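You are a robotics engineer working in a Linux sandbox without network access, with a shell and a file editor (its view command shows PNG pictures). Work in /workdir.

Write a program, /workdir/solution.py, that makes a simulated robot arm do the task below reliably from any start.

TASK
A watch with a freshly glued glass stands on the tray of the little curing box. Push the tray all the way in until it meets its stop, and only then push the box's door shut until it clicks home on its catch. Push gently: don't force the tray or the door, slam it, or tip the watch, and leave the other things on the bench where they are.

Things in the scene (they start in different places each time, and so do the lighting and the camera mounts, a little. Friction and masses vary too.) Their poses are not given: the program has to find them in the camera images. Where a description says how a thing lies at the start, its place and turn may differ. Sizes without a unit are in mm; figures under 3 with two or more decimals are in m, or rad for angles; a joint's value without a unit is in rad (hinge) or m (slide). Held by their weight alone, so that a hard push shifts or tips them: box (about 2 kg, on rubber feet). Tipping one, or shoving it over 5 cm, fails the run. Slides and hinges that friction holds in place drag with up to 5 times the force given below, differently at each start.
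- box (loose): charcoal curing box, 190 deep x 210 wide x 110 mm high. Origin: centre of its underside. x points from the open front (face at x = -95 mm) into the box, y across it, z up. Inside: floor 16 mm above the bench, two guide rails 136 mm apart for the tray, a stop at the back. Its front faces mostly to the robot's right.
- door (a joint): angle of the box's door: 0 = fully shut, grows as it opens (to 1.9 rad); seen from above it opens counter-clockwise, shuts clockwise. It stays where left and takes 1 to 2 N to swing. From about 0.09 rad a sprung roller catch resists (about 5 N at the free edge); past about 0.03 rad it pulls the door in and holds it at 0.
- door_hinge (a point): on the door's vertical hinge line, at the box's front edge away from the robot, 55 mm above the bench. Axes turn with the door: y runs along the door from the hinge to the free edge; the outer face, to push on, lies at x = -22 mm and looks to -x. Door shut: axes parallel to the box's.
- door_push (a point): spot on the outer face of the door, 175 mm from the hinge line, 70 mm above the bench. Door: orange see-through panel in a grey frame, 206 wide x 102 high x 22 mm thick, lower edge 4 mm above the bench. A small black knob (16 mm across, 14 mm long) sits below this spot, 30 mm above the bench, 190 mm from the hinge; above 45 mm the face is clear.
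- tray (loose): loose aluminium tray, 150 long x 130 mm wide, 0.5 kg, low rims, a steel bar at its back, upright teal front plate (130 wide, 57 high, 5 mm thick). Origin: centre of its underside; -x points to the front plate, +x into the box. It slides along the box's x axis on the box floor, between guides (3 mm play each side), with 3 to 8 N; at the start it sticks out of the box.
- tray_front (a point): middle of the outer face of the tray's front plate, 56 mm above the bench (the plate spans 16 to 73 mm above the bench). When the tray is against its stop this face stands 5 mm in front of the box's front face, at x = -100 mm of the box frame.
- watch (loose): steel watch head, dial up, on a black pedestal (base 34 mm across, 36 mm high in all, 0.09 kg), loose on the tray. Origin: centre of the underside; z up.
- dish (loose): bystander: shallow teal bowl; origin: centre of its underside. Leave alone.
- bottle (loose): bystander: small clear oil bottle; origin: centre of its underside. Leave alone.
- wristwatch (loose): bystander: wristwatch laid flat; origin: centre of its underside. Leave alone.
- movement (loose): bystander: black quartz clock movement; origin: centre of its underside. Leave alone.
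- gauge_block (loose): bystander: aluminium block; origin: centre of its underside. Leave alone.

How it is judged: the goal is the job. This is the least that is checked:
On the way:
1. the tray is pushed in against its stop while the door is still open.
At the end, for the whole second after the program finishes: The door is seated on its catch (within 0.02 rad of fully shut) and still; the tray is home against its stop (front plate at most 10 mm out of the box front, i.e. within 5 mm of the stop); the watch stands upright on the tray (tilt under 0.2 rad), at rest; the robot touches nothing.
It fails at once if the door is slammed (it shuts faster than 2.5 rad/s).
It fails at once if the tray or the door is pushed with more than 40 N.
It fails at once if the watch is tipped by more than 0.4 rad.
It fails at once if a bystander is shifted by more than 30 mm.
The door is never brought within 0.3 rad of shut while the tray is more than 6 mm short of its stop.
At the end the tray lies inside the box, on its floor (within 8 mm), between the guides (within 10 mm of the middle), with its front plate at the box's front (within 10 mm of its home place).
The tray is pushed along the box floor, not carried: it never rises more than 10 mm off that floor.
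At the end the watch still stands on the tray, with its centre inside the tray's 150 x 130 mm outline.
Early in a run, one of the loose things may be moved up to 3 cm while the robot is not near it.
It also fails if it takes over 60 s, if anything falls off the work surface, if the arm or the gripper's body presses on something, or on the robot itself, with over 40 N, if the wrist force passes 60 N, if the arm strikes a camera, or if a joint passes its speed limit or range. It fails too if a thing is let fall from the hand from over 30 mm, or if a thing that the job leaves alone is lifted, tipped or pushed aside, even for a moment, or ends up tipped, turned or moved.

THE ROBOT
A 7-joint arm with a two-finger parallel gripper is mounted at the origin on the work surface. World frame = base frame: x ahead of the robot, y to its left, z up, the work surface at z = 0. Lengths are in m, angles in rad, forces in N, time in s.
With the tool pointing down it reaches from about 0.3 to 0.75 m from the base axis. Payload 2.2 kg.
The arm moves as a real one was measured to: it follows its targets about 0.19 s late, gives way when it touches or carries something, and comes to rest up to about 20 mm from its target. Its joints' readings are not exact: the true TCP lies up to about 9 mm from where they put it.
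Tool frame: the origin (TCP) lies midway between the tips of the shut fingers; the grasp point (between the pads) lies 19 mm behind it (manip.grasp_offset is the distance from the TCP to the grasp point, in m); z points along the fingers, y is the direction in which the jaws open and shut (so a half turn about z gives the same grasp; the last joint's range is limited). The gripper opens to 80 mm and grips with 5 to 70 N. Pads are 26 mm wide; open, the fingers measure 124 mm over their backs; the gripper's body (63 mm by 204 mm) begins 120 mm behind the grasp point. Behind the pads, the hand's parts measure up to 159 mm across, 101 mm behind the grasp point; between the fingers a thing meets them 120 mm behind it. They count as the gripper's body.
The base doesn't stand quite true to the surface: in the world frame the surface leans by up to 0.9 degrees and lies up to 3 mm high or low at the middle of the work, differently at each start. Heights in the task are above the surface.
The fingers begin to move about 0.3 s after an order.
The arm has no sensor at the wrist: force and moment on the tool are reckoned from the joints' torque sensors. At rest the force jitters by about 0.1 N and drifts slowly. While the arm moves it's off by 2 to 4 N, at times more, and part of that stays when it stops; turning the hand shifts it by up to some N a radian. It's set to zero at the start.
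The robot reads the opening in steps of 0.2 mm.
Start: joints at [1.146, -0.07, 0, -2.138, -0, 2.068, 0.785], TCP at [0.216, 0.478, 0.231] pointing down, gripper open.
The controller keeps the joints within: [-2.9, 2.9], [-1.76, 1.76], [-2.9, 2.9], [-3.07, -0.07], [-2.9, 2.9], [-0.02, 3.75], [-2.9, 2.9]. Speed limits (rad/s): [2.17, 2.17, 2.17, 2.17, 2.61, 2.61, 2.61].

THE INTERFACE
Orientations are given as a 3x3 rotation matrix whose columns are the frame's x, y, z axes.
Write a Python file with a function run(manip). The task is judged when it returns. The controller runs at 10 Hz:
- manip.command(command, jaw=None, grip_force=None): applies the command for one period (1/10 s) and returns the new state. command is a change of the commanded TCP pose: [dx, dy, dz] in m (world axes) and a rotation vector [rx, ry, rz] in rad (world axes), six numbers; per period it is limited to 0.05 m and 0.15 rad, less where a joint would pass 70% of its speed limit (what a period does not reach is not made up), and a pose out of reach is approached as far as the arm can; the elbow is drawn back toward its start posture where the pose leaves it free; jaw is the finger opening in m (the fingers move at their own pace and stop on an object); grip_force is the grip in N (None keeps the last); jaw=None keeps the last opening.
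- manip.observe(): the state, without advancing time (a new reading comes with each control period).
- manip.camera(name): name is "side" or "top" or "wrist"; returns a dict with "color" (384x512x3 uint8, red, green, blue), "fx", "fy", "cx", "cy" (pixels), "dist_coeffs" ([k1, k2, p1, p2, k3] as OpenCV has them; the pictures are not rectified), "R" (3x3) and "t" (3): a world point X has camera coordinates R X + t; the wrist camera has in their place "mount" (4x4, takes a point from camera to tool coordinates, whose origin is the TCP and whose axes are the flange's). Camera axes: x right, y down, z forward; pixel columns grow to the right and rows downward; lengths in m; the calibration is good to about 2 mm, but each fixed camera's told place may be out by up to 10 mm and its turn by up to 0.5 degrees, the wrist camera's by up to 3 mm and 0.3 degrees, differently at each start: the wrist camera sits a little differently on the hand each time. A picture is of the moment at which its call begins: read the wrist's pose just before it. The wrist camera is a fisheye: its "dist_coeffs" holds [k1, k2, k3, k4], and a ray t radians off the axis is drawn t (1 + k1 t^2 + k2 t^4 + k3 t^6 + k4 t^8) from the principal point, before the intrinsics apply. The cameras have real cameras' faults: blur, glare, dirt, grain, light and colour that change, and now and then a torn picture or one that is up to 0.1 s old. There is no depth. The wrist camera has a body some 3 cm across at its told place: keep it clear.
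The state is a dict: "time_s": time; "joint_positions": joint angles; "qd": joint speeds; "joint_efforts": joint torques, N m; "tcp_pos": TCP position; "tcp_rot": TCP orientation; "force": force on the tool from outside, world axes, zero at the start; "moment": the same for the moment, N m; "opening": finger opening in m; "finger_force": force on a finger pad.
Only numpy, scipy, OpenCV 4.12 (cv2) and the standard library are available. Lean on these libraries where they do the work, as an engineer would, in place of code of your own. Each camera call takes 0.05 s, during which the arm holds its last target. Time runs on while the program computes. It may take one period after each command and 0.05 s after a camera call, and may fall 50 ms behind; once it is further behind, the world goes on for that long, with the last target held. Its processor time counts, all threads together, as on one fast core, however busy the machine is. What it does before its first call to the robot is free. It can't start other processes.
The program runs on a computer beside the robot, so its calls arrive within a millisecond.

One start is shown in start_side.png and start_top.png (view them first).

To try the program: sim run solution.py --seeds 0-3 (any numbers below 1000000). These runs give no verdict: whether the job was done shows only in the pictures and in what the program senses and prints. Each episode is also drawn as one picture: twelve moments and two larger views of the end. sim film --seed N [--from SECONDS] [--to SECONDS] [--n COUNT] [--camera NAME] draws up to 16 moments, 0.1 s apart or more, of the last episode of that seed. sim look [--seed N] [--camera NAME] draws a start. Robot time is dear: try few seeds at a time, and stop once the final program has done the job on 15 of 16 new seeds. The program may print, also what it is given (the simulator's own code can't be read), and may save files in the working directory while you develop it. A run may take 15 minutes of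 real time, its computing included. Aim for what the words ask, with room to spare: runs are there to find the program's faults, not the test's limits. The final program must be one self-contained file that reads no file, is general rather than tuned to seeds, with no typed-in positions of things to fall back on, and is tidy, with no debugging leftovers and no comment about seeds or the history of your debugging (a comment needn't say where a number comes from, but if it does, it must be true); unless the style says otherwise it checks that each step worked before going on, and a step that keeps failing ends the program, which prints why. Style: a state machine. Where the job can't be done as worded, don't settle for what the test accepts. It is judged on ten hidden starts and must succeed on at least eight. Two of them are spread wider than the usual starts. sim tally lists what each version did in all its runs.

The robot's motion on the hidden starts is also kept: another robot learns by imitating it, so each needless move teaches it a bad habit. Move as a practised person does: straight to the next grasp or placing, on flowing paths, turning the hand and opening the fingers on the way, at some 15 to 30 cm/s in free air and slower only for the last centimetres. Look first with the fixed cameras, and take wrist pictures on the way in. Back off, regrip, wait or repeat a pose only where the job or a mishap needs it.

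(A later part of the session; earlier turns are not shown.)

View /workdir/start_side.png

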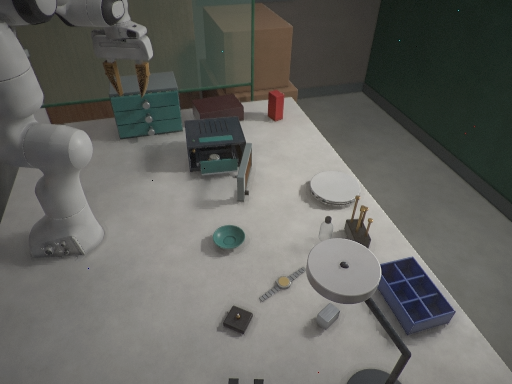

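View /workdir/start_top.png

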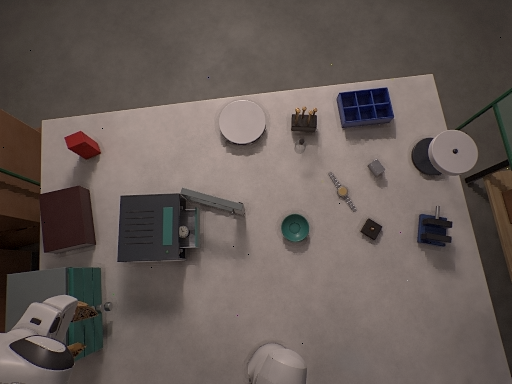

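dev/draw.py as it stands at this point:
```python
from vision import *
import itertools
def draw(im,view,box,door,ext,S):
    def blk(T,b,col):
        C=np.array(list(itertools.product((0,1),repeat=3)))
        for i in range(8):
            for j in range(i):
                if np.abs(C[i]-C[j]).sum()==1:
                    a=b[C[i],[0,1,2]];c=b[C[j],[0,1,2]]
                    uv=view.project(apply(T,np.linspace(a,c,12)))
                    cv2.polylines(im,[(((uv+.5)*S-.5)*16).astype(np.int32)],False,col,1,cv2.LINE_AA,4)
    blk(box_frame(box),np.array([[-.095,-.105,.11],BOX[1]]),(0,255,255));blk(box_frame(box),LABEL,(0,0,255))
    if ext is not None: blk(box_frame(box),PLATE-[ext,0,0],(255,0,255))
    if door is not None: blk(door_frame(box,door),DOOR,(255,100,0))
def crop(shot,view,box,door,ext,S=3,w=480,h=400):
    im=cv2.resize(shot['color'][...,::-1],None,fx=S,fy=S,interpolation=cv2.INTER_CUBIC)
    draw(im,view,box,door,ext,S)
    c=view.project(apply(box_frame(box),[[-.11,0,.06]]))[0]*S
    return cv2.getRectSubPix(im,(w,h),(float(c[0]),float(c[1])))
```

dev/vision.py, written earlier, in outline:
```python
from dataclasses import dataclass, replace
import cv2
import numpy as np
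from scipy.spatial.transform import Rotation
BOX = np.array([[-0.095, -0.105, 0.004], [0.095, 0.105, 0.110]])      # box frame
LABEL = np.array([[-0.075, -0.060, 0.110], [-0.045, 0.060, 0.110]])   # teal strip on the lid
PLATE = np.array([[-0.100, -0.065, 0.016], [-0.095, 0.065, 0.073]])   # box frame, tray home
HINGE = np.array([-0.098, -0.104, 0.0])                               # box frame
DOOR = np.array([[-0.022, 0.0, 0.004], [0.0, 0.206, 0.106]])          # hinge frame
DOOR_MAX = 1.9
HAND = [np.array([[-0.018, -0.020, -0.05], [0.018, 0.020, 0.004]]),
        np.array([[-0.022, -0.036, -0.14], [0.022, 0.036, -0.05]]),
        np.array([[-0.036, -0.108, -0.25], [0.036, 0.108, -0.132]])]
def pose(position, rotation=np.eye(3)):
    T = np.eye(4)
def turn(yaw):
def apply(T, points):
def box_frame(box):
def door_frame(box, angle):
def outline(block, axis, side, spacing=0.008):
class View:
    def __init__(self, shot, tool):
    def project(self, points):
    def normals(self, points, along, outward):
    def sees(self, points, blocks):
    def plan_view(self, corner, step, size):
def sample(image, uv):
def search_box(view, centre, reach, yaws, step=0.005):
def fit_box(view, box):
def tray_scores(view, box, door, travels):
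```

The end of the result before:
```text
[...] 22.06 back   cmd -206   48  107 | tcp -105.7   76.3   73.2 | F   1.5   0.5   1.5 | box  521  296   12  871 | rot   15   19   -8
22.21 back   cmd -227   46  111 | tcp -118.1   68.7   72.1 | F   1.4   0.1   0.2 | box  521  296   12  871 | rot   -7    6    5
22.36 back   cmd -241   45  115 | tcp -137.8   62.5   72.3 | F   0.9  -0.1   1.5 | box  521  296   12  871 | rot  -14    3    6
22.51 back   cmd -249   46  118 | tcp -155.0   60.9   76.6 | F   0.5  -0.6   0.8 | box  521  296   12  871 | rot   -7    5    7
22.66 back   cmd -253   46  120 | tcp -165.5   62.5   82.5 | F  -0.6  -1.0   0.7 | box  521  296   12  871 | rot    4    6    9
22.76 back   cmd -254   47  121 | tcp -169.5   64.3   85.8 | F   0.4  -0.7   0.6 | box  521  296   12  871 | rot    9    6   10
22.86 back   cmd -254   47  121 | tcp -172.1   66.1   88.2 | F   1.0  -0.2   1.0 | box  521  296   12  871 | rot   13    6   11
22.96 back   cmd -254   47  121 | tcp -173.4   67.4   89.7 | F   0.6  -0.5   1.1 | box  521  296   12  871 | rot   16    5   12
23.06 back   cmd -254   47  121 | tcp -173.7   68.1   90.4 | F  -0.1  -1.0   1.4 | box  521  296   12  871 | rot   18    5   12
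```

```bash
cd /workdir; cat > dev/t2.py <<'E'
import pickle,sys,time
from draw import *
np.set_printoptions(suppress=True,linewidth=200)
log,shots=pickle.load(open(f'data/r24956.pkl','rb'))
for c,s,n in log[:20:2]+log[20:105:8]+log[105:135:2]: print(round(s['time_s'],2),s['joint_positions'].round(2),s['qd'].round(2),s['opening'])
t=[]
W=[x for x in shots if x[0]=='wrist']
for k in (3,7,10,13,15,16):
    _,st,c,n=W[k];v=View(c,pose(st['tcp_pos'],st['tcp_rot']))
    t0=time.time();b=fit_box(v,search_box(v,n['box'],.04 if k<16 else .2,[n['box'][3]]));print(k,b,v.q,time.time()-t0)
    im=cv2.resize(c['color'][...,::-1],None,fx=2,fy=2,interpolation=cv2.INTER_CUBIC)
    if b is not None: draw(im,v,b,n['door'],n['ext'] if k<16 else 0,2)
    t.append(im[0:640,200:840])
cv2.imwrite('dev/a.png',np.vstack([np.hstack(t[:3]),np.hstack(t[3:])]))
E
python3 dev/t2.py
```

View /workdir/dev/a.png

```text
0.26 [ 1.15 -0.06 -0.   -2.14  0.    2.07  0.79] [ 0.  0. -0.  0.  0. -0. -0.] 0.080545
0.56 [ 1.14 -0.08 -0.02 -2.16  0.    2.07  0.77] [-0.07 -0.18 -0.14 -0.21  0.    0.   -0.14] 0.074391
0.86 [ 1.09 -0.2  -0.08 -2.29 -0.01  2.1   0.7 ] [-0.24 -0.53 -0.23 -0.58 -0.08  0.2  -0.28] 0.044888000000000004
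1.16 [ 1.   -0.37 -0.16 -2.5  -0.05  2.21  0.62] [-0.31 -0.52 -0.25 -0.7  -0.12  0.45 -0.23] 0.014842000000000001
1.46 [ 0.89 -0.5  -0.25 -2.72 -0.1   2.41  0.55] [-0.37 -0.31 -0.32 -0.68 -0.1   0.71 -0.28] 0.0005430000000000001
1.76 [ 0.8  -0.53 -0.38 -2.91 -0.11  2.69  0.44] [-0.17  0.04 -0.54 -0.51 -0.    0.87 -0.45] 0.0005430000000000001
2.06 [ 0.85 -0.44 -0.6  -2.99 -0.09  2.94  0.28] [ 0.52  0.47 -0.8   0.01  0.29  0.55 -0.54] 0.0005430000000000001
2.36 [ 1.12 -0.32 -0.89 -2.96  0.05  3.06  0.12] [ 0.9   0.31 -0.78  0.19  0.37  0.2  -0.31] 0.0005430000000000001
2.61 [ 1.31 -0.26 -1.05 -2.91  0.13  3.09  0.06] [ 0.57  0.15 -0.45  0.17  0.29  0.03 -0.2 ] 0.0005430000000000001
2.81 [ 1.41 -0.24 -1.12 -2.88  0.19  3.09  0.03] [ 0.36  0.09 -0.25  0.12  0.22  0.   -0.12] 0.0005430000000000001
3.01 [ 1.47 -0.23 -1.16 -2.86  0.23  3.09  0.  ] [ 0.28  0.06 -0.18  0.09  0.19 -0.   -0.1 ] 0.0005430000000000001
3.81 [ 1.73 -0.18 -1.35 -2.8   0.37  3.09 -0.07] [ 0.37  0.06 -0.31  0.07  0.13  0.   -0.07] 0.0005430000000000001
4.61 [ 2.07 -0.16 -1.66 -2.73  0.4   3.09 -0.08] [ 0.43 -0.   -0.4   0.08 -0.03  0.   -0.  ] 0.0005430000000000001
5.41 [ 2.33 -0.16 -1.94 -2.71  0.21  3.08  0.08] [ 0.25 -0.   -0.29  0.03 -0.27 -0.04  0.24] 0.0005430000000000001
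6.21 [ 2.51 -0.18 -2.13 -2.65  0.    3.06  0.27] [ 0.17 -0.07 -0.19  0.08 -0.24 -0.03  0.21] 0.0005430000000000001
7.01 [ 2.62 -0.24 -2.25 -2.58 -0.18  3.04  0.43] [ 0.1  -0.07 -0.11  0.1  -0.22 -0.04  0.2 ] 0.0005430000000000001
7.81 [ 2.68 -0.3  -2.31 -2.5  -0.35  3.    0.58] [ 0.05 -0.08 -0.04  0.11 -0.21 -0.05  0.18] 0.0005430000000000001
8.61 [ 2.71 -0.37 -2.32 -2.41 -0.51  2.95  0.72] [ 0.02 -0.09 -0.    0.11 -0.19 -0.07  0.16] 0.0005430000000000001
9.41 [ 2.72 -0.44 -2.32 -2.32 -0.66  2.89  0.84] [ 0.   -0.1   0.03  0.12 -0.17 -0.09  0.14] 0.0005430000000000001
10.21 [ 2.72 -0.53 -2.29 -2.23 -0.79  2.82  0.94] [ 0.   -0.12  0.05  0.12 -0.14 -0.1   0.1 ] 0.0005430000000000001
11.01 [ 2.72 -0.63 -2.25 -2.13 -0.88  2.74  1.01] [ 0.   -0.12  0.05  0.12 -0.11 -0.1   0.06] 0.0005430000000000001
11.51 [ 2.72 -0.66 -2.22 -2.09 -0.93  2.68  1.04] [-0.   -0.03  0.03  0.04 -0.08 -0.09  0.06] 0.0005430000000000001
11.71 [ 2.72 -0.67 -2.21 -2.08 -0.94  2.66  1.05] [-0.01 -0.02  0.03  0.02 -0.07 -0.06  0.06] 0.0005430000000000001
12.11 [ 2.71 -0.68 -2.2  -2.08 -0.96  2.65  1.06] [-0.02 -0.01  0.02  0.   -0.02 -0.01  0.  ] 0.0005430000000000001
12.41 [ 2.67 -0.69 -2.17 -2.09 -0.98  2.66  1.07] [-0.25 -0.02  0.17 -0.13 -0.06  0.14  0.  ] 0.0005430000000000001
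12.71 [ 2.48 -0.67 -2.04 -2.22 -0.99  2.73  1.07] [-0.91  0.26  0.56 -0.62  0.    0.19 -0.  ] 0.0005430000000000001
13.01 [ 2.17 -0.59 -1.83 -2.4  -0.96  2.76  1.02] [-0.96  0.2   0.69 -0.49  0.15  0.01 -0.23] 0.0005430000000000001
13.31 [ 1.87 -0.57 -1.61 -2.53 -0.92  2.75  0.94] [-0.95 -0.    0.66 -0.34  0.07 -0.09 -0.26] 0.0005430000000000001
13.61 [ 1.57 -0.62 -1.41 -2.61 -0.9   2.64  0.83] [-0.95 -0.42  0.51 -0.15  0.06 -0.44 -0.5 ] 0.0005430000000000001
13.91 [ 1.3  -0.77 -1.32 -2.62 -0.85  2.5   0.6 ] [-0.7  -0.43  0.01 -0.    0.1  -0.28 -0.76] 0.0005430000000000001
14.21 [ 1.18 -0.83 -1.39 -2.62 -0.84  2.48  0.41] [-0.05  0.   -0.41  0.01 -0.    0.04 -0.41] 0.0005430000000000001
14.51 [ 1.2  -0.81 -1.51 -2.62 -0.84  2.55  0.32] [ 0.13  0.14 -0.32 -0.04 -0.    0.27 -0.14] 0.0005430000000000001
14.76 [ 1.24 -0.76 -1.57 -2.63 -0.82  2.61  0.29] [ 0.07  0.18 -0.1  -0.03  0.16  0.18 -0.14] 0.0005430000000000001
15.01 [ 1.23 -0.72 -1.56 -2.66 -0.78  2.65  0.27] [-0.16  0.15  0.17 -0.22  0.15  0.16 -0.04] 0.0005430000000000001
15.21 [ 1.17 -0.69 -1.5  -2.72 -0.75  2.68  0.27] [-0.39  0.17  0.42 -0.38  0.18  0.2   0.  ] 0.0005430000000000001
15.46 [ 1.09 -0.65 -1.4  -2.8  -0.71  2.73  0.27] [-0.27  0.13  0.35 -0.28  0.13  0.16  0.  ] 0.0005430000000000001
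3 [0.52589236 0.30202402 0.00981157 0.86678812] (np.float64(1.0), np.float64(1.0)) 0.00565028190612793
7 [0.52347591 0.30056984 0.01315559 0.86903192] (np.float64(1.0), np.float64(1.0)) 0.004365205764770508
10 [0.52554318 0.28809275 0.01164479 0.86233863] (np.float64(1.0), np.float64(0.73)) 0.0036191940307617188
13 [0.52126702 0.29566528 0.01157453 0.87092754] (np.float64(1.0), np.float64(0.96)) 0.003743410110473633
15 [0.52096358 0.29562932 0.01098735 0.87315207] (np.float64(1.0), np.float64(0.9)) 0.00363922119140625
16 None (np.float64(0.7), np.float64(0.45)) 0.003938436508178711
```

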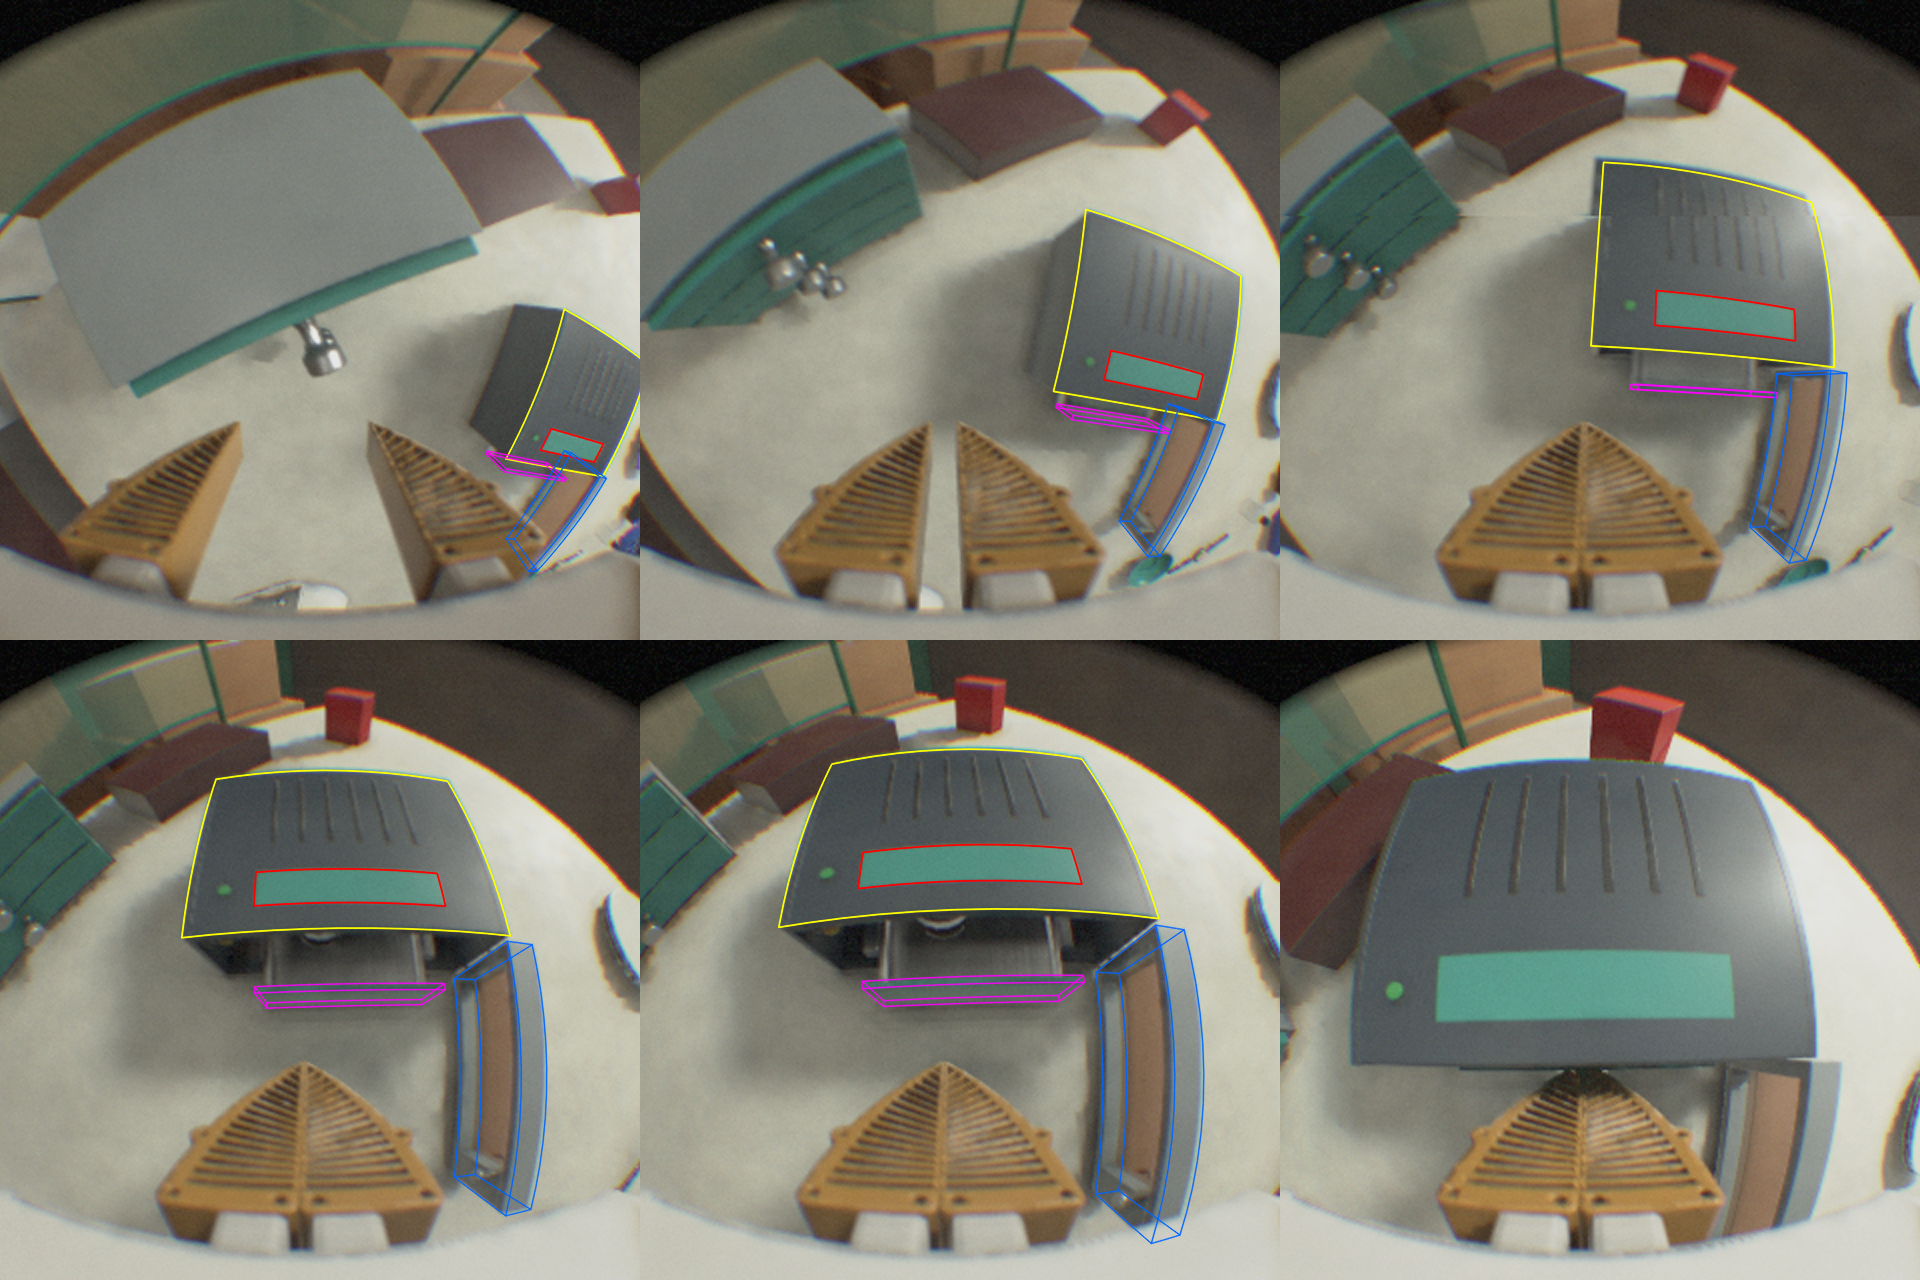

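```bash
cd /workdir; cat > dev/kin.py <<'E'
import numpy as np
from scipy.spatial.transform import Rotation as Ro
DH=[(0,.333,0),(0,0,-np.pi/2),(0,.316,np.pi/2),(.0825,0,np.pi/2),(-.0825,.384,-np.pi/2),(0,0,np.pi/2),(.088,0,np.pi/2)]
Q0=np.array([1.146,-.07,0,-2.138,0,2.068,.785]);LO=np.array([-2.9,-1.76,-2.9,-3.07,-2.9,-.02,-2.9]);HI=np.array([2.9,1.76,2.9,-.07,2.9,3.75,2.9]);VM=np.array([2.17]*4+[2.61]*3)
TOOL=np.eye(4)
def fk(q):
    T=np.eye(4);Z=[];O=[]
    for (a,d,al),t in zip(DH,q):
        c,s,ca,sa=np.cos(t),np.sin(t),np.cos(al),np.sin(al)
        T=T@np.array([[c,-s,0,a],[s*ca,c*ca,-sa,-d*sa],[s*sa,c*sa,ca,d*ca],[0,0,0,1]]);Z.append(T[:3,2]);O.append(T[:3,3])
    T=T@TOOL;Z=np.array(Z);O=np.array(O)
    return T,np.vstack([np.cross(Z,T[:3,3]-O).T,Z.T])
import pickle
st=pickle.load(open('/workdir/data/g0.pkl','rb'))['state'];T=np.eye(4);T[:3,:3]=st['tcp_rot'];T[:3,3]=st['tcp_pos']
TOOL=np.linalg.inv(fk(st['joint_positions'])[0])@T
def step(q,c,k=.05,lam=.02,it=4):
    T,J=fk(q);p=T[:3,3]+c[:3];R=Ro.from_rotvec(c[3:]).as_matrix()@T[:3,:3];q1=q.copy()
    for i in range(it):
        T,J=fk(q1);e=np.r_[p-T[:3,3],Ro.from_matrix(R@T[:3,:3].T).as_rotvec()]
        P=J.T@np.linalg.inv(J@J.T+lam**2*np.eye(6))
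        q1=np.clip(q1+P@e+k/it*(np.eye(7)-P@J)@(Q0-q1),LO,HI)
    d=q1-q;return q+d/max(1,np.max(np.abs(d)/(.07*VM)))
if __name__=='__main__':
    np.set_printoptions(suppress=True,linewidth=200,precision=3);print(TOOL)
    log,shots=pickle.load(open('data/r24956.pkl','rb'))
    for lam in (.001,.01,.03,.05):
      for k in (0,.02,.05,.1,.2,.4):
        q=Q0.copy();Q=[]
        for c,s,n in log: q=step(q,c,k,lam);Q.append(q)
        Q=np.array(Q);M=np.array([s['joint_positions'] for c,s,n in log])
        print(lam,k,np.sqrt(((Q[:40]-M[1:41])**2).mean()).round(3),np.sqrt(((Q[:-1]-M[1:])**2).mean()).round(3),Q[30],Q[-1]-M[-1])
    print(M[31])
E
python3 dev/kin.py
```

```text
[[ 0.707  0.707 -0.    -0.   ]
 [-0.707  0.707 -0.    -0.   ]
 [-0.     0.     1.     0.312]
 [ 0.     0.     0.     1.   ]]
0.001 0 0.062 0.34 [ 1.904 -0.178 -1.533 -2.753  0.244  3.088  0.031] [ 0.741  0.295 -0.648  0.236  0.509  0.143 -0.218]
0.001 0.02 0.074 0.063 [ 1.902 -0.183 -1.539 -2.755  0.206  3.089  0.059] [ 0.022  0.003  0.003  0.013 -0.017 -0.007  0.053]
0.001 0.05 0.089 0.174 [ 1.9   -0.19  -1.546 -2.756  0.162  3.091  0.093] [-0.259 -0.184  0.213 -0.075  0.126 -0.13  -0.134]
0.001 0.1 0.107 0.244 [ 1.897 -0.196 -1.555 -2.758  0.11   3.092  0.132] [-0.272 -0.169  0.246 -0.074  0.169 -0.117 -0.156]
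0.001 0.2 0.125 0.285 [ 1.894 -0.204 -1.563 -2.759  0.055  3.092  0.173] [-0.208 -0.094  0.254 -0.057  0.209 -0.059 -0.132]
0.001 0.4 0.138 0.317 [ 1.887 -0.209 -1.566 -2.76   0.015  3.092  0.203] [-0.109  0.013  0.253 -0.007  0.261  0.012 -0.097]
0.01 0 0.062 0.336 [ 1.904 -0.178 -1.533 -2.753  0.243  3.088  0.032] [ 0.737  0.289 -0.656  0.231  0.47   0.144 -0.192]
0.01 0.02 0.073 0.06 [ 1.895 -0.183 -1.531 -2.755  0.206  3.088  0.06 ] [ 0.008 -0.011  0.012  0.009 -0.022 -0.019  0.053]
0.01 0.05 0.086 0.175 [ 1.883 -0.188 -1.528 -2.757  0.166  3.088  0.091] [-0.265 -0.2    0.219 -0.075  0.126 -0.149 -0.132]
0.01 0.1 0.1 0.24 [ 1.865 -0.194 -1.519 -2.76   0.123  3.087  0.124] [-0.279 -0.196  0.257 -0.07   0.167 -0.151 -0.148]
0.01 0.2 0.112 0.271 [ 1.832 -0.198 -1.493 -2.762  0.089  3.083  0.15 ] [-0.226 -0.141  0.275 -0.045  0.198 -0.121 -0.116]
0.01 0.4 0.112 0.283 [ 1.769 -0.195 -1.426 -2.766  0.099  3.074  0.146] [-0.145 -0.061  0.304  0.021  0.238 -0.095 -0.056]
0.03 0 0.061 0.316 [ 1.881 -0.178 -1.511 -2.755  0.238  3.086  0.037] [ 0.687  0.268 -0.635  0.218  0.336  0.139 -0.102]
0.03 0.02 0.07 0.066 [ 1.82  -0.18  -1.455 -2.76   0.209  3.079  0.061] [-0.067 -0.111  0.067 -0.006 -0.034 -0.112  0.049]
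0.03 0.05 0.088 0.196 [ 1.737 -0.181 -1.375 -2.764  0.19   3.068  0.079] [-0.298 -0.332  0.265 -0.061  0.124 -0.31  -0.11 ]
0.03 0.1 0.125 0.743 [ 1.616 -0.18  -1.25  -2.769  0.194  3.051  0.082] [-0.425 -0.603  0.3   -0.043  0.078 -0.572 -0.131]
0.03 0.2 0.212 0.769 [ 1.414 -0.174 -1.032 -2.772  0.244  3.021  0.058] [-0.349 -0.524  0.336 -0.016  0.11  -0.561 -0.072]
0.03 0.4 0.292 0.759 [ 1.167 -0.173 -0.765 -2.768  0.283  2.98   0.05 ] [-0.275 -0.465  0.38   0.083  0.128 -0.618  0.009]
0.05 0 0.07 0.279 [ 1.772 -0.177 -1.404 -2.763  0.227  3.075  0.047] [ 0.561  0.244 -0.471  0.202  0.221  0.109 -0.008]
0.05 0.02 0.108 0.219 [ 1.654 -0.178 -1.289 -2.769  0.204  3.059  0.072] [-0.179 -0.35   0.188 -0.018  0.006 -0.358  0.034]
0.05 0.05 0.161 0.723 [ 1.511 -0.181 -1.144 -2.773  0.192  3.037  0.09 ] [-0.402 -0.6    0.327 -0.029  0.097 -0.596 -0.108]
0.05 0.1 0.228 0.747 [ 1.337 -0.184 -0.961 -2.774  0.196  3.007  0.102] [-0.321 -0.524  0.361  0.017  0.119 -0.605 -0.035]
0.05 0.2 0.301 0.748 [ 1.134 -0.191 -0.741 -2.768  0.201  2.964  0.123] [-0.238 -0.428  0.405  0.152  0.137 -0.659  0.051]
0.05 0.4 0.359 0.75 [ 0.988 -0.204 -0.574 -2.744  0.164  2.906  0.188] [-0.15  -0.283  0.456  0.358  0.165 -0.747  0.145]
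[ 1.848 -0.165 -1.453 -2.773  0.393  3.09  -0.076]
```

```bash
cd /workdir; cat > dev/t3.py <<'E'
from kin import *
from vision import *
from scipy.interpolate import BPoly
np.set_printoptions(suppress=True,linewidth=200,precision=2)
def sim(box,door,ext,pitch,roll,dyaw=0):
    B=lambda *p: apply(box_frame(box),p);D=lambda a,*p: apply(door_frame(box,a),p)
    R=Ro.from_matrix(turn(box[3]+dyaw)@np.diag([1,-1,-1.]))*Ro.from_euler('yx',[pitch,roll],degrees=True)
    T=fk(Q0)[0];p0=T[:3,3];R0=Ro.from_matrix(T[:3,:3]);xp=-.1-ext
    bz=lambda c,n:BPoly(np.array(c)[:,None],[0,1])(np.linspace(0,1,n))
    P=np.vstack([bz([p0,B(xp-.03,.17,.24),B(xp-.05,.05,.14),B(xp-.05,.015,.048),B(xp-.03,.005,.048)],24),bz([B(xp-.03,.005,.048),B(-.1,0,.048)],22),
      bz([B(-.1,0,.048),B(-.15,.005,.06),B(-.17,0,.20),D(door,-.075,.17,.22),D(door,-.075,.17,.12),D(door,-.065,.17,.075)],24),[D(a,-.035,.17,.075) for a in np.r_[np.linspace(door,.2,20),np.linspace(.2,0,15)]]])
    q=Q0.copy();Q=[q];pp=p0;Rp=R0
    for i,p in enumerate(P):
        Ri=Ro.from_rotvec((R*R0.inv()).as_rotvec()*min(1,i/18))*R0
        q=step(q,np.r_[p-pp,(Ri*Rp.inv()).as_rotvec()],.02,.01,2);pp=p;Rp=Ri;Q.append(q)
    Q=np.array(Q)
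    return [np.abs(np.diff(Q,axis=0)).sum(),np.abs(Q[:,2]).max(),-Q[:,3].min(),Q[:,3].max(),np.abs(np.diff(Q,axis=0)).max()*10,np.linalg.norm(fk(q)[0][:3,3]-p)*1e3]
S=[(np.array([x,y,0,w]),d,e) for x,y,w,d,e in [(.527,.3,.85,1.54,.03),(.44,.35,1.23,1.2,.05),(.46,.31,1.2,1.4,.065),(.52,.225,.9,1.5,.025),(.62,.365,1.02,1.25,.03),(.567,.15,1.27,1.4,.03),(.53,.34,1.47,1.3,.05),(.44,.2,.8,1.2,.08),(.42,.25,.7,1.1,.08),(.65,.38,1.65,1.8,.05),(.45,.12,1.3,1.4,.07)]]
for pitch,roll in [(22,0),(10,0),(5,0),(10,10),(10,-10),(10,20),(10,-20)]:
    r=np.array([sim(*s,pitch,roll) for s in S]);print(pitch,roll);print(r.T)
E
python3 dev/t3.py
```

```text
22 0
[[ 18.82  15.86  16.59  16.69  10.81  15.76  13.33  12.53  11.18  15.67  15.22]
 [  2.     1.68   1.69   1.68   0.49   1.97   0.93   0.95   0.62   0.51   1.82]
 [  3.     3.01   2.99   3.04   2.55   2.7    2.62   3.07   3.07   2.31   2.95]
 [ -2.14  -2.14  -2.14  -2.14  -2.14  -1.87  -1.91  -2.14  -2.14  -0.47  -2.14]
 [  1.52   1.52   1.52   1.52   1.2    1.52   1.51   1.52   1.52   1.52   1.52]
 [ 35.99   5.33   3.71   7.21   1.04  20.12   1.05 233.09 345.62  63.42  64.82]]
10 0
[[ 11.81  12.46  14.85  14.28   8.58  14.12  11.15  12.07  10.68  13.93  17.56]
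 [  0.83   0.9    1.     1.04   0.42   1.02   0.67   0.84   0.55   0.46   1.94]
 [  2.89   2.89   2.89   2.91   2.45   2.65   2.55   3.07   3.07   2.28   2.9 ]
 [ -2.14  -2.14  -2.14  -2.14  -2.07  -1.85  -1.91  -2.14  -2.14  -0.4   -2.14]
 [  1.35   1.28   1.68   1.83   0.65   1.52   1.24   1.52   1.42   1.52   1.52]
 [  0.52   0.71   0.77   3.88   0.45  11.4    0.62 112.53 172.92  58.86  54.23]]
5 0
[[ 10.13  10.62  12.45  12.07   7.86  13.1   10.45  11.99  10.66  13.3   18.11]
 [  0.72   0.74   0.82   0.87   0.41   0.9    0.6    0.79   0.53   0.44   1.31]
 [  2.82   2.84   2.84   2.85   2.39   2.63   2.53   3.07   3.07   2.26   2.89]
 [ -2.14  -2.14  -2.14  -2.14  -1.99  -1.85  -1.9   -2.14  -2.14  -0.47  -2.14]
 [  1.12   1.22   1.42   1.38   0.64   1.52   1.18   1.52   1.36   1.52   1.52]
 [  0.36   0.44   0.48   0.44   0.35   9.44   0.49  58.55 110.97  64.1   50.33]]
10 10
[[ 11.55  11.59  13.35  13.38   8.4   13.09  10.55  13.68  11.81  14.12  16.77]
 [  0.78   0.79   0.91   0.93   0.41   0.95   0.64   1.     0.72   0.45   1.96]
 [  2.79   2.77   2.8    2.79   2.31   2.61   2.5    3.07   3.07   2.26   2.84]
 [ -2.14  -2.14  -2.14  -2.14  -1.93  -1.59  -1.66  -2.14  -2.14  -0.33  -2.05]
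 [  0.88   1.27   1.46   1.26   0.74   1.52   1.3    1.52   1.44   1.56   1.52]
 [  0.6    0.65   0.71   0.7    0.42  10.63   0.48  32.45 123.82 113.59  51.56]]
10 -10
[[ 11.23  11.79  14.82  13.47   8.92  17.13  12.93  11.73  10.57  14.37  17.24]
 [  0.78   0.85   1.1    1.05   0.45   1.18   0.71   0.69   0.38   0.47   1.81]
 [  2.96   3.     2.98   3.     2.57   2.74   2.65   3.07   3.07   2.3    3.02]
 [ -2.14  -2.14  -2.14  -2.14  -2.14  -2.07  -2.12  -2.14  -2.14  -0.47  -2.14]
 [  1.6    1.29   1.83   1.83   0.95   1.83   1.32   1.52   1.39   1.52   1.52]
 [  0.45   0.49   8.82   3.72   0.4   14.42   1.   190.97 217.01  16.28  53.78]]
10 20
[[ 11.21  10.91  12.37  12.49   8.59  13.09  10.76  15.39  13.49  16.04  16.42]
 [  0.72   0.78   0.91   0.88   0.43   0.91   0.63   1.22   0.97   0.45   1.46]
 [  2.66   2.7    2.73   2.68   2.28   2.57   2.46   3.03   3.07   2.24   2.79]
 [ -2.14  -2.14  -2.06  -2.12  -1.77  -1.26  -1.36  -2.14  -2.14  -0.31  -1.83]
 [  0.94   1.26   1.45   1.27   0.85   1.52   1.52   1.52   1.47   1.64   1.58]
 [  0.57   0.55   0.59   0.63   0.41   7.53   1.33   7.09  61.32 192.46  50.84]]
10 -20
[[ 12.45  15.22  18.75  15.02  10.61  21.23  17.41  12.09  11.6   13.98  18.36]
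 [  0.6    0.59   0.94   0.84   0.69   2.23   0.77   0.57   0.26   0.47   1.71]
 [  2.96   3.06   3.06   3.02   2.62   2.84   2.8    3.07   3.07   2.34   3.07]
 [ -2.14  -2.14  -2.14  -2.14  -2.14  -2.14  -2.14  -2.14  -2.14  -0.94  -2.14]
 [  1.41   1.6    1.52   1.83   1.72   1.52   1.83   1.52   1.37   1.52   1.52]
 [  0.82   1.47  13.17   7.74   0.4   42.02  12.87 261.49 263.54  13.77  65.85]]
```

```bash
cd /workdir; cat > dev/t3.py <<'E'
from kin import *
from vision import *
from scipy.interpolate import BPoly
np.set_printoptions(suppress=True,linewidth=200,precision=2)
def att(yaw,p,pitch,rmin,roll):
    R=Ro.from_matrix(turn(yaw)@np.diag([1,-1,-1.]))*Ro.from_euler('yx',[pitch,roll],degrees=True)
    w=(p-.312*R.as_matrix()[:,2])[:2];r=np.linalg.norm(w)
    lean=np.clip((np.clip(r,rmin,.70)-r)/.312,-.3,.3)
    return Ro.from_rotvec(lean*np.array([-w[1],w[0],0])/r)*R
def sim(box,door,ext,pitch,roll,r1,r2):
    B=lambda *p: apply(box_frame(box),p);D=lambda a,*p: apply(door_frame(box,a),p)
    T=fk(Q0)[0];p0=T[:3,3];R0=Ro.from_matrix(T[:3,:3]);xp=-.1-ext
    bz=lambda c,n:BPoly(np.array(c)[:,None],[0,1])(np.linspace(0,1,n))
    P=np.vstack([bz([p0,B(xp,.17,.24),B(xp-.04,.05,.14),B(xp-.05,.015,.048),B(xp-.03,.005,.048)],24),bz([B(xp-.03,.005,.048),B(-.1,0,.048)],22),
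      bz([B(-.1,0,.048),B(-.15,.005,.06),B(-.17,0,.20),D(door,-.075,.17,.22),D(door,-.075,.17,.12),D(door,-.065,.17,.075)],24),[D(a,-.035,.17,.075) for a in np.r_[np.linspace(door,.2,20),np.linspace(.2,0,15)]]])
    q=Q0.copy();Q=[q];pp=p0;Rp=R0
    for i,p in enumerate(P):
        R=att(box[3],p,pitch,r1 if i<50 else r1+(r2-r1)*min(1,(i-50)/15),roll)
        Ri=Ro.from_rotvec((R*R0.inv()).as_rotvec()*min(1,i/18))*R0
        q=step(q,np.r_[p-pp,(Ri*Rp.inv()).as_rotvec()],.02,.01,2);pp=p;Rp=Ri;Q.append(q)
    Q=np.array(Q)
    return [np.abs(np.diff(Q,axis=0)).sum(),np.abs(Q[:,2]).max(),-Q[:,3].min(),np.abs(np.diff(Q,axis=0)).max()*10,np.linalg.norm(fk(q)[0][:3,3]-p)*1e3]
S=[(np.array([x,y,0,w]),d,e) for x,y,w,d,e in [(.527,.3,.85,1.54,.03),(.44,.35,1.23,1.2,.05),(.46,.31,1.2,1.4,.065),(.52,.225,.9,1.5,.025),(.62,.365,1.02,1.25,.03),(.567,.15,1.27,1.4,.03),(.53,.34,1.47,1.3,.05),(.47,.22,.8,1.2,.08),(.45,.27,.7,1.1,.08),(.62,.38,1.55,1.7,.05),(.45,.12,1.3,1.4,.07)]]
for a in [(8,0,.36,.36),(8,0,.40,.40),(8,0,.36,.46),(8,0,.40,.46),(8,0,.40,.52),(8,8,.40,.48)]:
    r=np.array([sim(*s,*a) for s in S]);print(a);print(r.T)
E
python3 dev/t3.py
cat > dev/t4.py <<'E'
import pickle
from vision import *
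d=pickle.load(open('data/g1.pkl','rb'));c=d['wrist'][0];v=View(c,np.eye(4))
im=cv2.resize(c['color'][...,::-1],None,fx=5,fy=5,interpolation=cv2.INTER_CUBIC)
for y in(-.04,.04):
  for x,col in((-.013,(0,0,255)),(.013,(0,0,255))):
    for z in np.arange(0,-.121,-.02):
        u=(v.project(np.array([[x,y,z]]))[0]+.5)*5;cv2.circle(im,tuple(int(a) for a in u),3,col,-1)
cv2.imwrite('dev/a.png',im[950:1650,600:1950])
E
python3 dev/t4.py
```

View /workdir/dev/a.png

```text
(8, 0, 0.36, 0.36)
[[10.79 11.21 13.03 12.9   8.06 13.4  10.6  10.83  9.3  10.32 17.76]
 [ 0.77  0.82  0.89  0.95  0.41  0.94  0.61  0.86  0.66  0.45  1.96]
 [ 2.84  2.84  2.84  2.84  2.43  2.62  2.52  2.85  2.88  2.29  2.85]
 [ 1.24  1.17  1.33  1.69  0.64  1.52  1.13  1.4   1.1   1.22  1.52]
 [ 0.44  0.56  0.61  0.56  0.4   5.03  0.57  0.35  0.33  0.51 42.07]]
(8, 0, 0.4, 0.4)
[[10.39 10.12 11.74 11.83  8.06 13.23 10.6  10.64  9.14 10.32 17.36]
 [ 0.77  0.78  0.84  0.92  0.41  0.93  0.61  0.9   0.66  0.45  1.96]
 [ 2.72  2.73  2.73  2.73  2.43  2.6   2.52  2.83  2.88  2.29  2.77]
 [ 1.24  1.13  1.3   1.59  0.64  1.52  1.13  1.4   1.1   1.22  1.52]
 [ 0.43  0.52  0.57  0.54  0.4   5.03  0.57  0.3   0.29  0.51 38.22]]
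(8, 0, 0.36, 0.46)
[[10.07 10.8  12.09 11.92  8.06 13.33 10.6  11.4   9.65 10.32 16.89]
 [ 0.77  0.8   0.89  0.95  0.41  0.94  0.61  0.92  0.66  0.45  1.96]
 [ 2.72  2.82  2.84  2.78  2.43  2.62  2.52  2.85  2.88  2.29  2.83]
 [ 0.84  1.11  1.3   1.08  0.64  1.52  1.13  1.4   1.18  1.22  1.52]
 [ 0.42  0.52  0.63  0.62  0.4   5.02  0.57  0.33  0.3   0.51 42.09]]
(8, 0, 0.4, 0.46)
[[10.    9.95 11.22 11.3   8.06 13.16 10.6  10.92  9.27 10.32 16.63]
 [ 0.76  0.75  0.84  0.92  0.41  0.93  0.61  0.91  0.66  0.45  1.96]
 [ 2.72  2.73  2.73  2.73  2.43  2.6   2.52  2.83  2.88  2.29  2.77]
 [ 0.84  1.11  1.3   1.08  0.64  1.52  1.13  1.4   1.1   1.22  1.52]
 [ 0.42  0.49  0.58  0.59  0.4   5.03  0.57  0.31  0.28  0.51 38.24]]
(8, 0, 0.4, 0.52)
[[10.84 10.83 11.69 11.9   7.9  12.85 10.42 10.92  9.28 10.32 16.16]
 [ 0.71  0.71  0.8   0.86  0.41  0.93  0.61  0.91  0.66  0.45  1.96]
 [ 2.72  2.73  2.73  2.73  2.32  2.6   2.52  2.83  2.88  2.29  2.77]
 [ 0.77  1.11  1.3   1.08  0.64  1.52  1.13  1.4   1.11  1.22  1.52]
 [ 0.36  0.45  0.53  0.5   0.39  5.02  0.54  0.3   0.28  0.51 38.41]]
(8, 8, 0.4, 0.48)
[[ 9.9   9.81 11.13 11.26  7.98 12.62 10.15 11.83 10.18 10.15 17.3 ]
 [ 0.75  0.74  0.79  0.88  0.39  0.9   0.6   0.96  0.78  0.44  1.36]
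 [ 2.65  2.71  2.72  2.7   2.32  2.58  2.47  2.79  2.83  2.27  2.74]
 [ 0.76  1.1   1.29  1.09  0.72  1.52  1.25  1.41  1.12  1.52  1.58]
 [ 0.48  0.51  0.57  0.58  0.4   4.37  0.47  0.43  0.3   8.05 35.63]]
```

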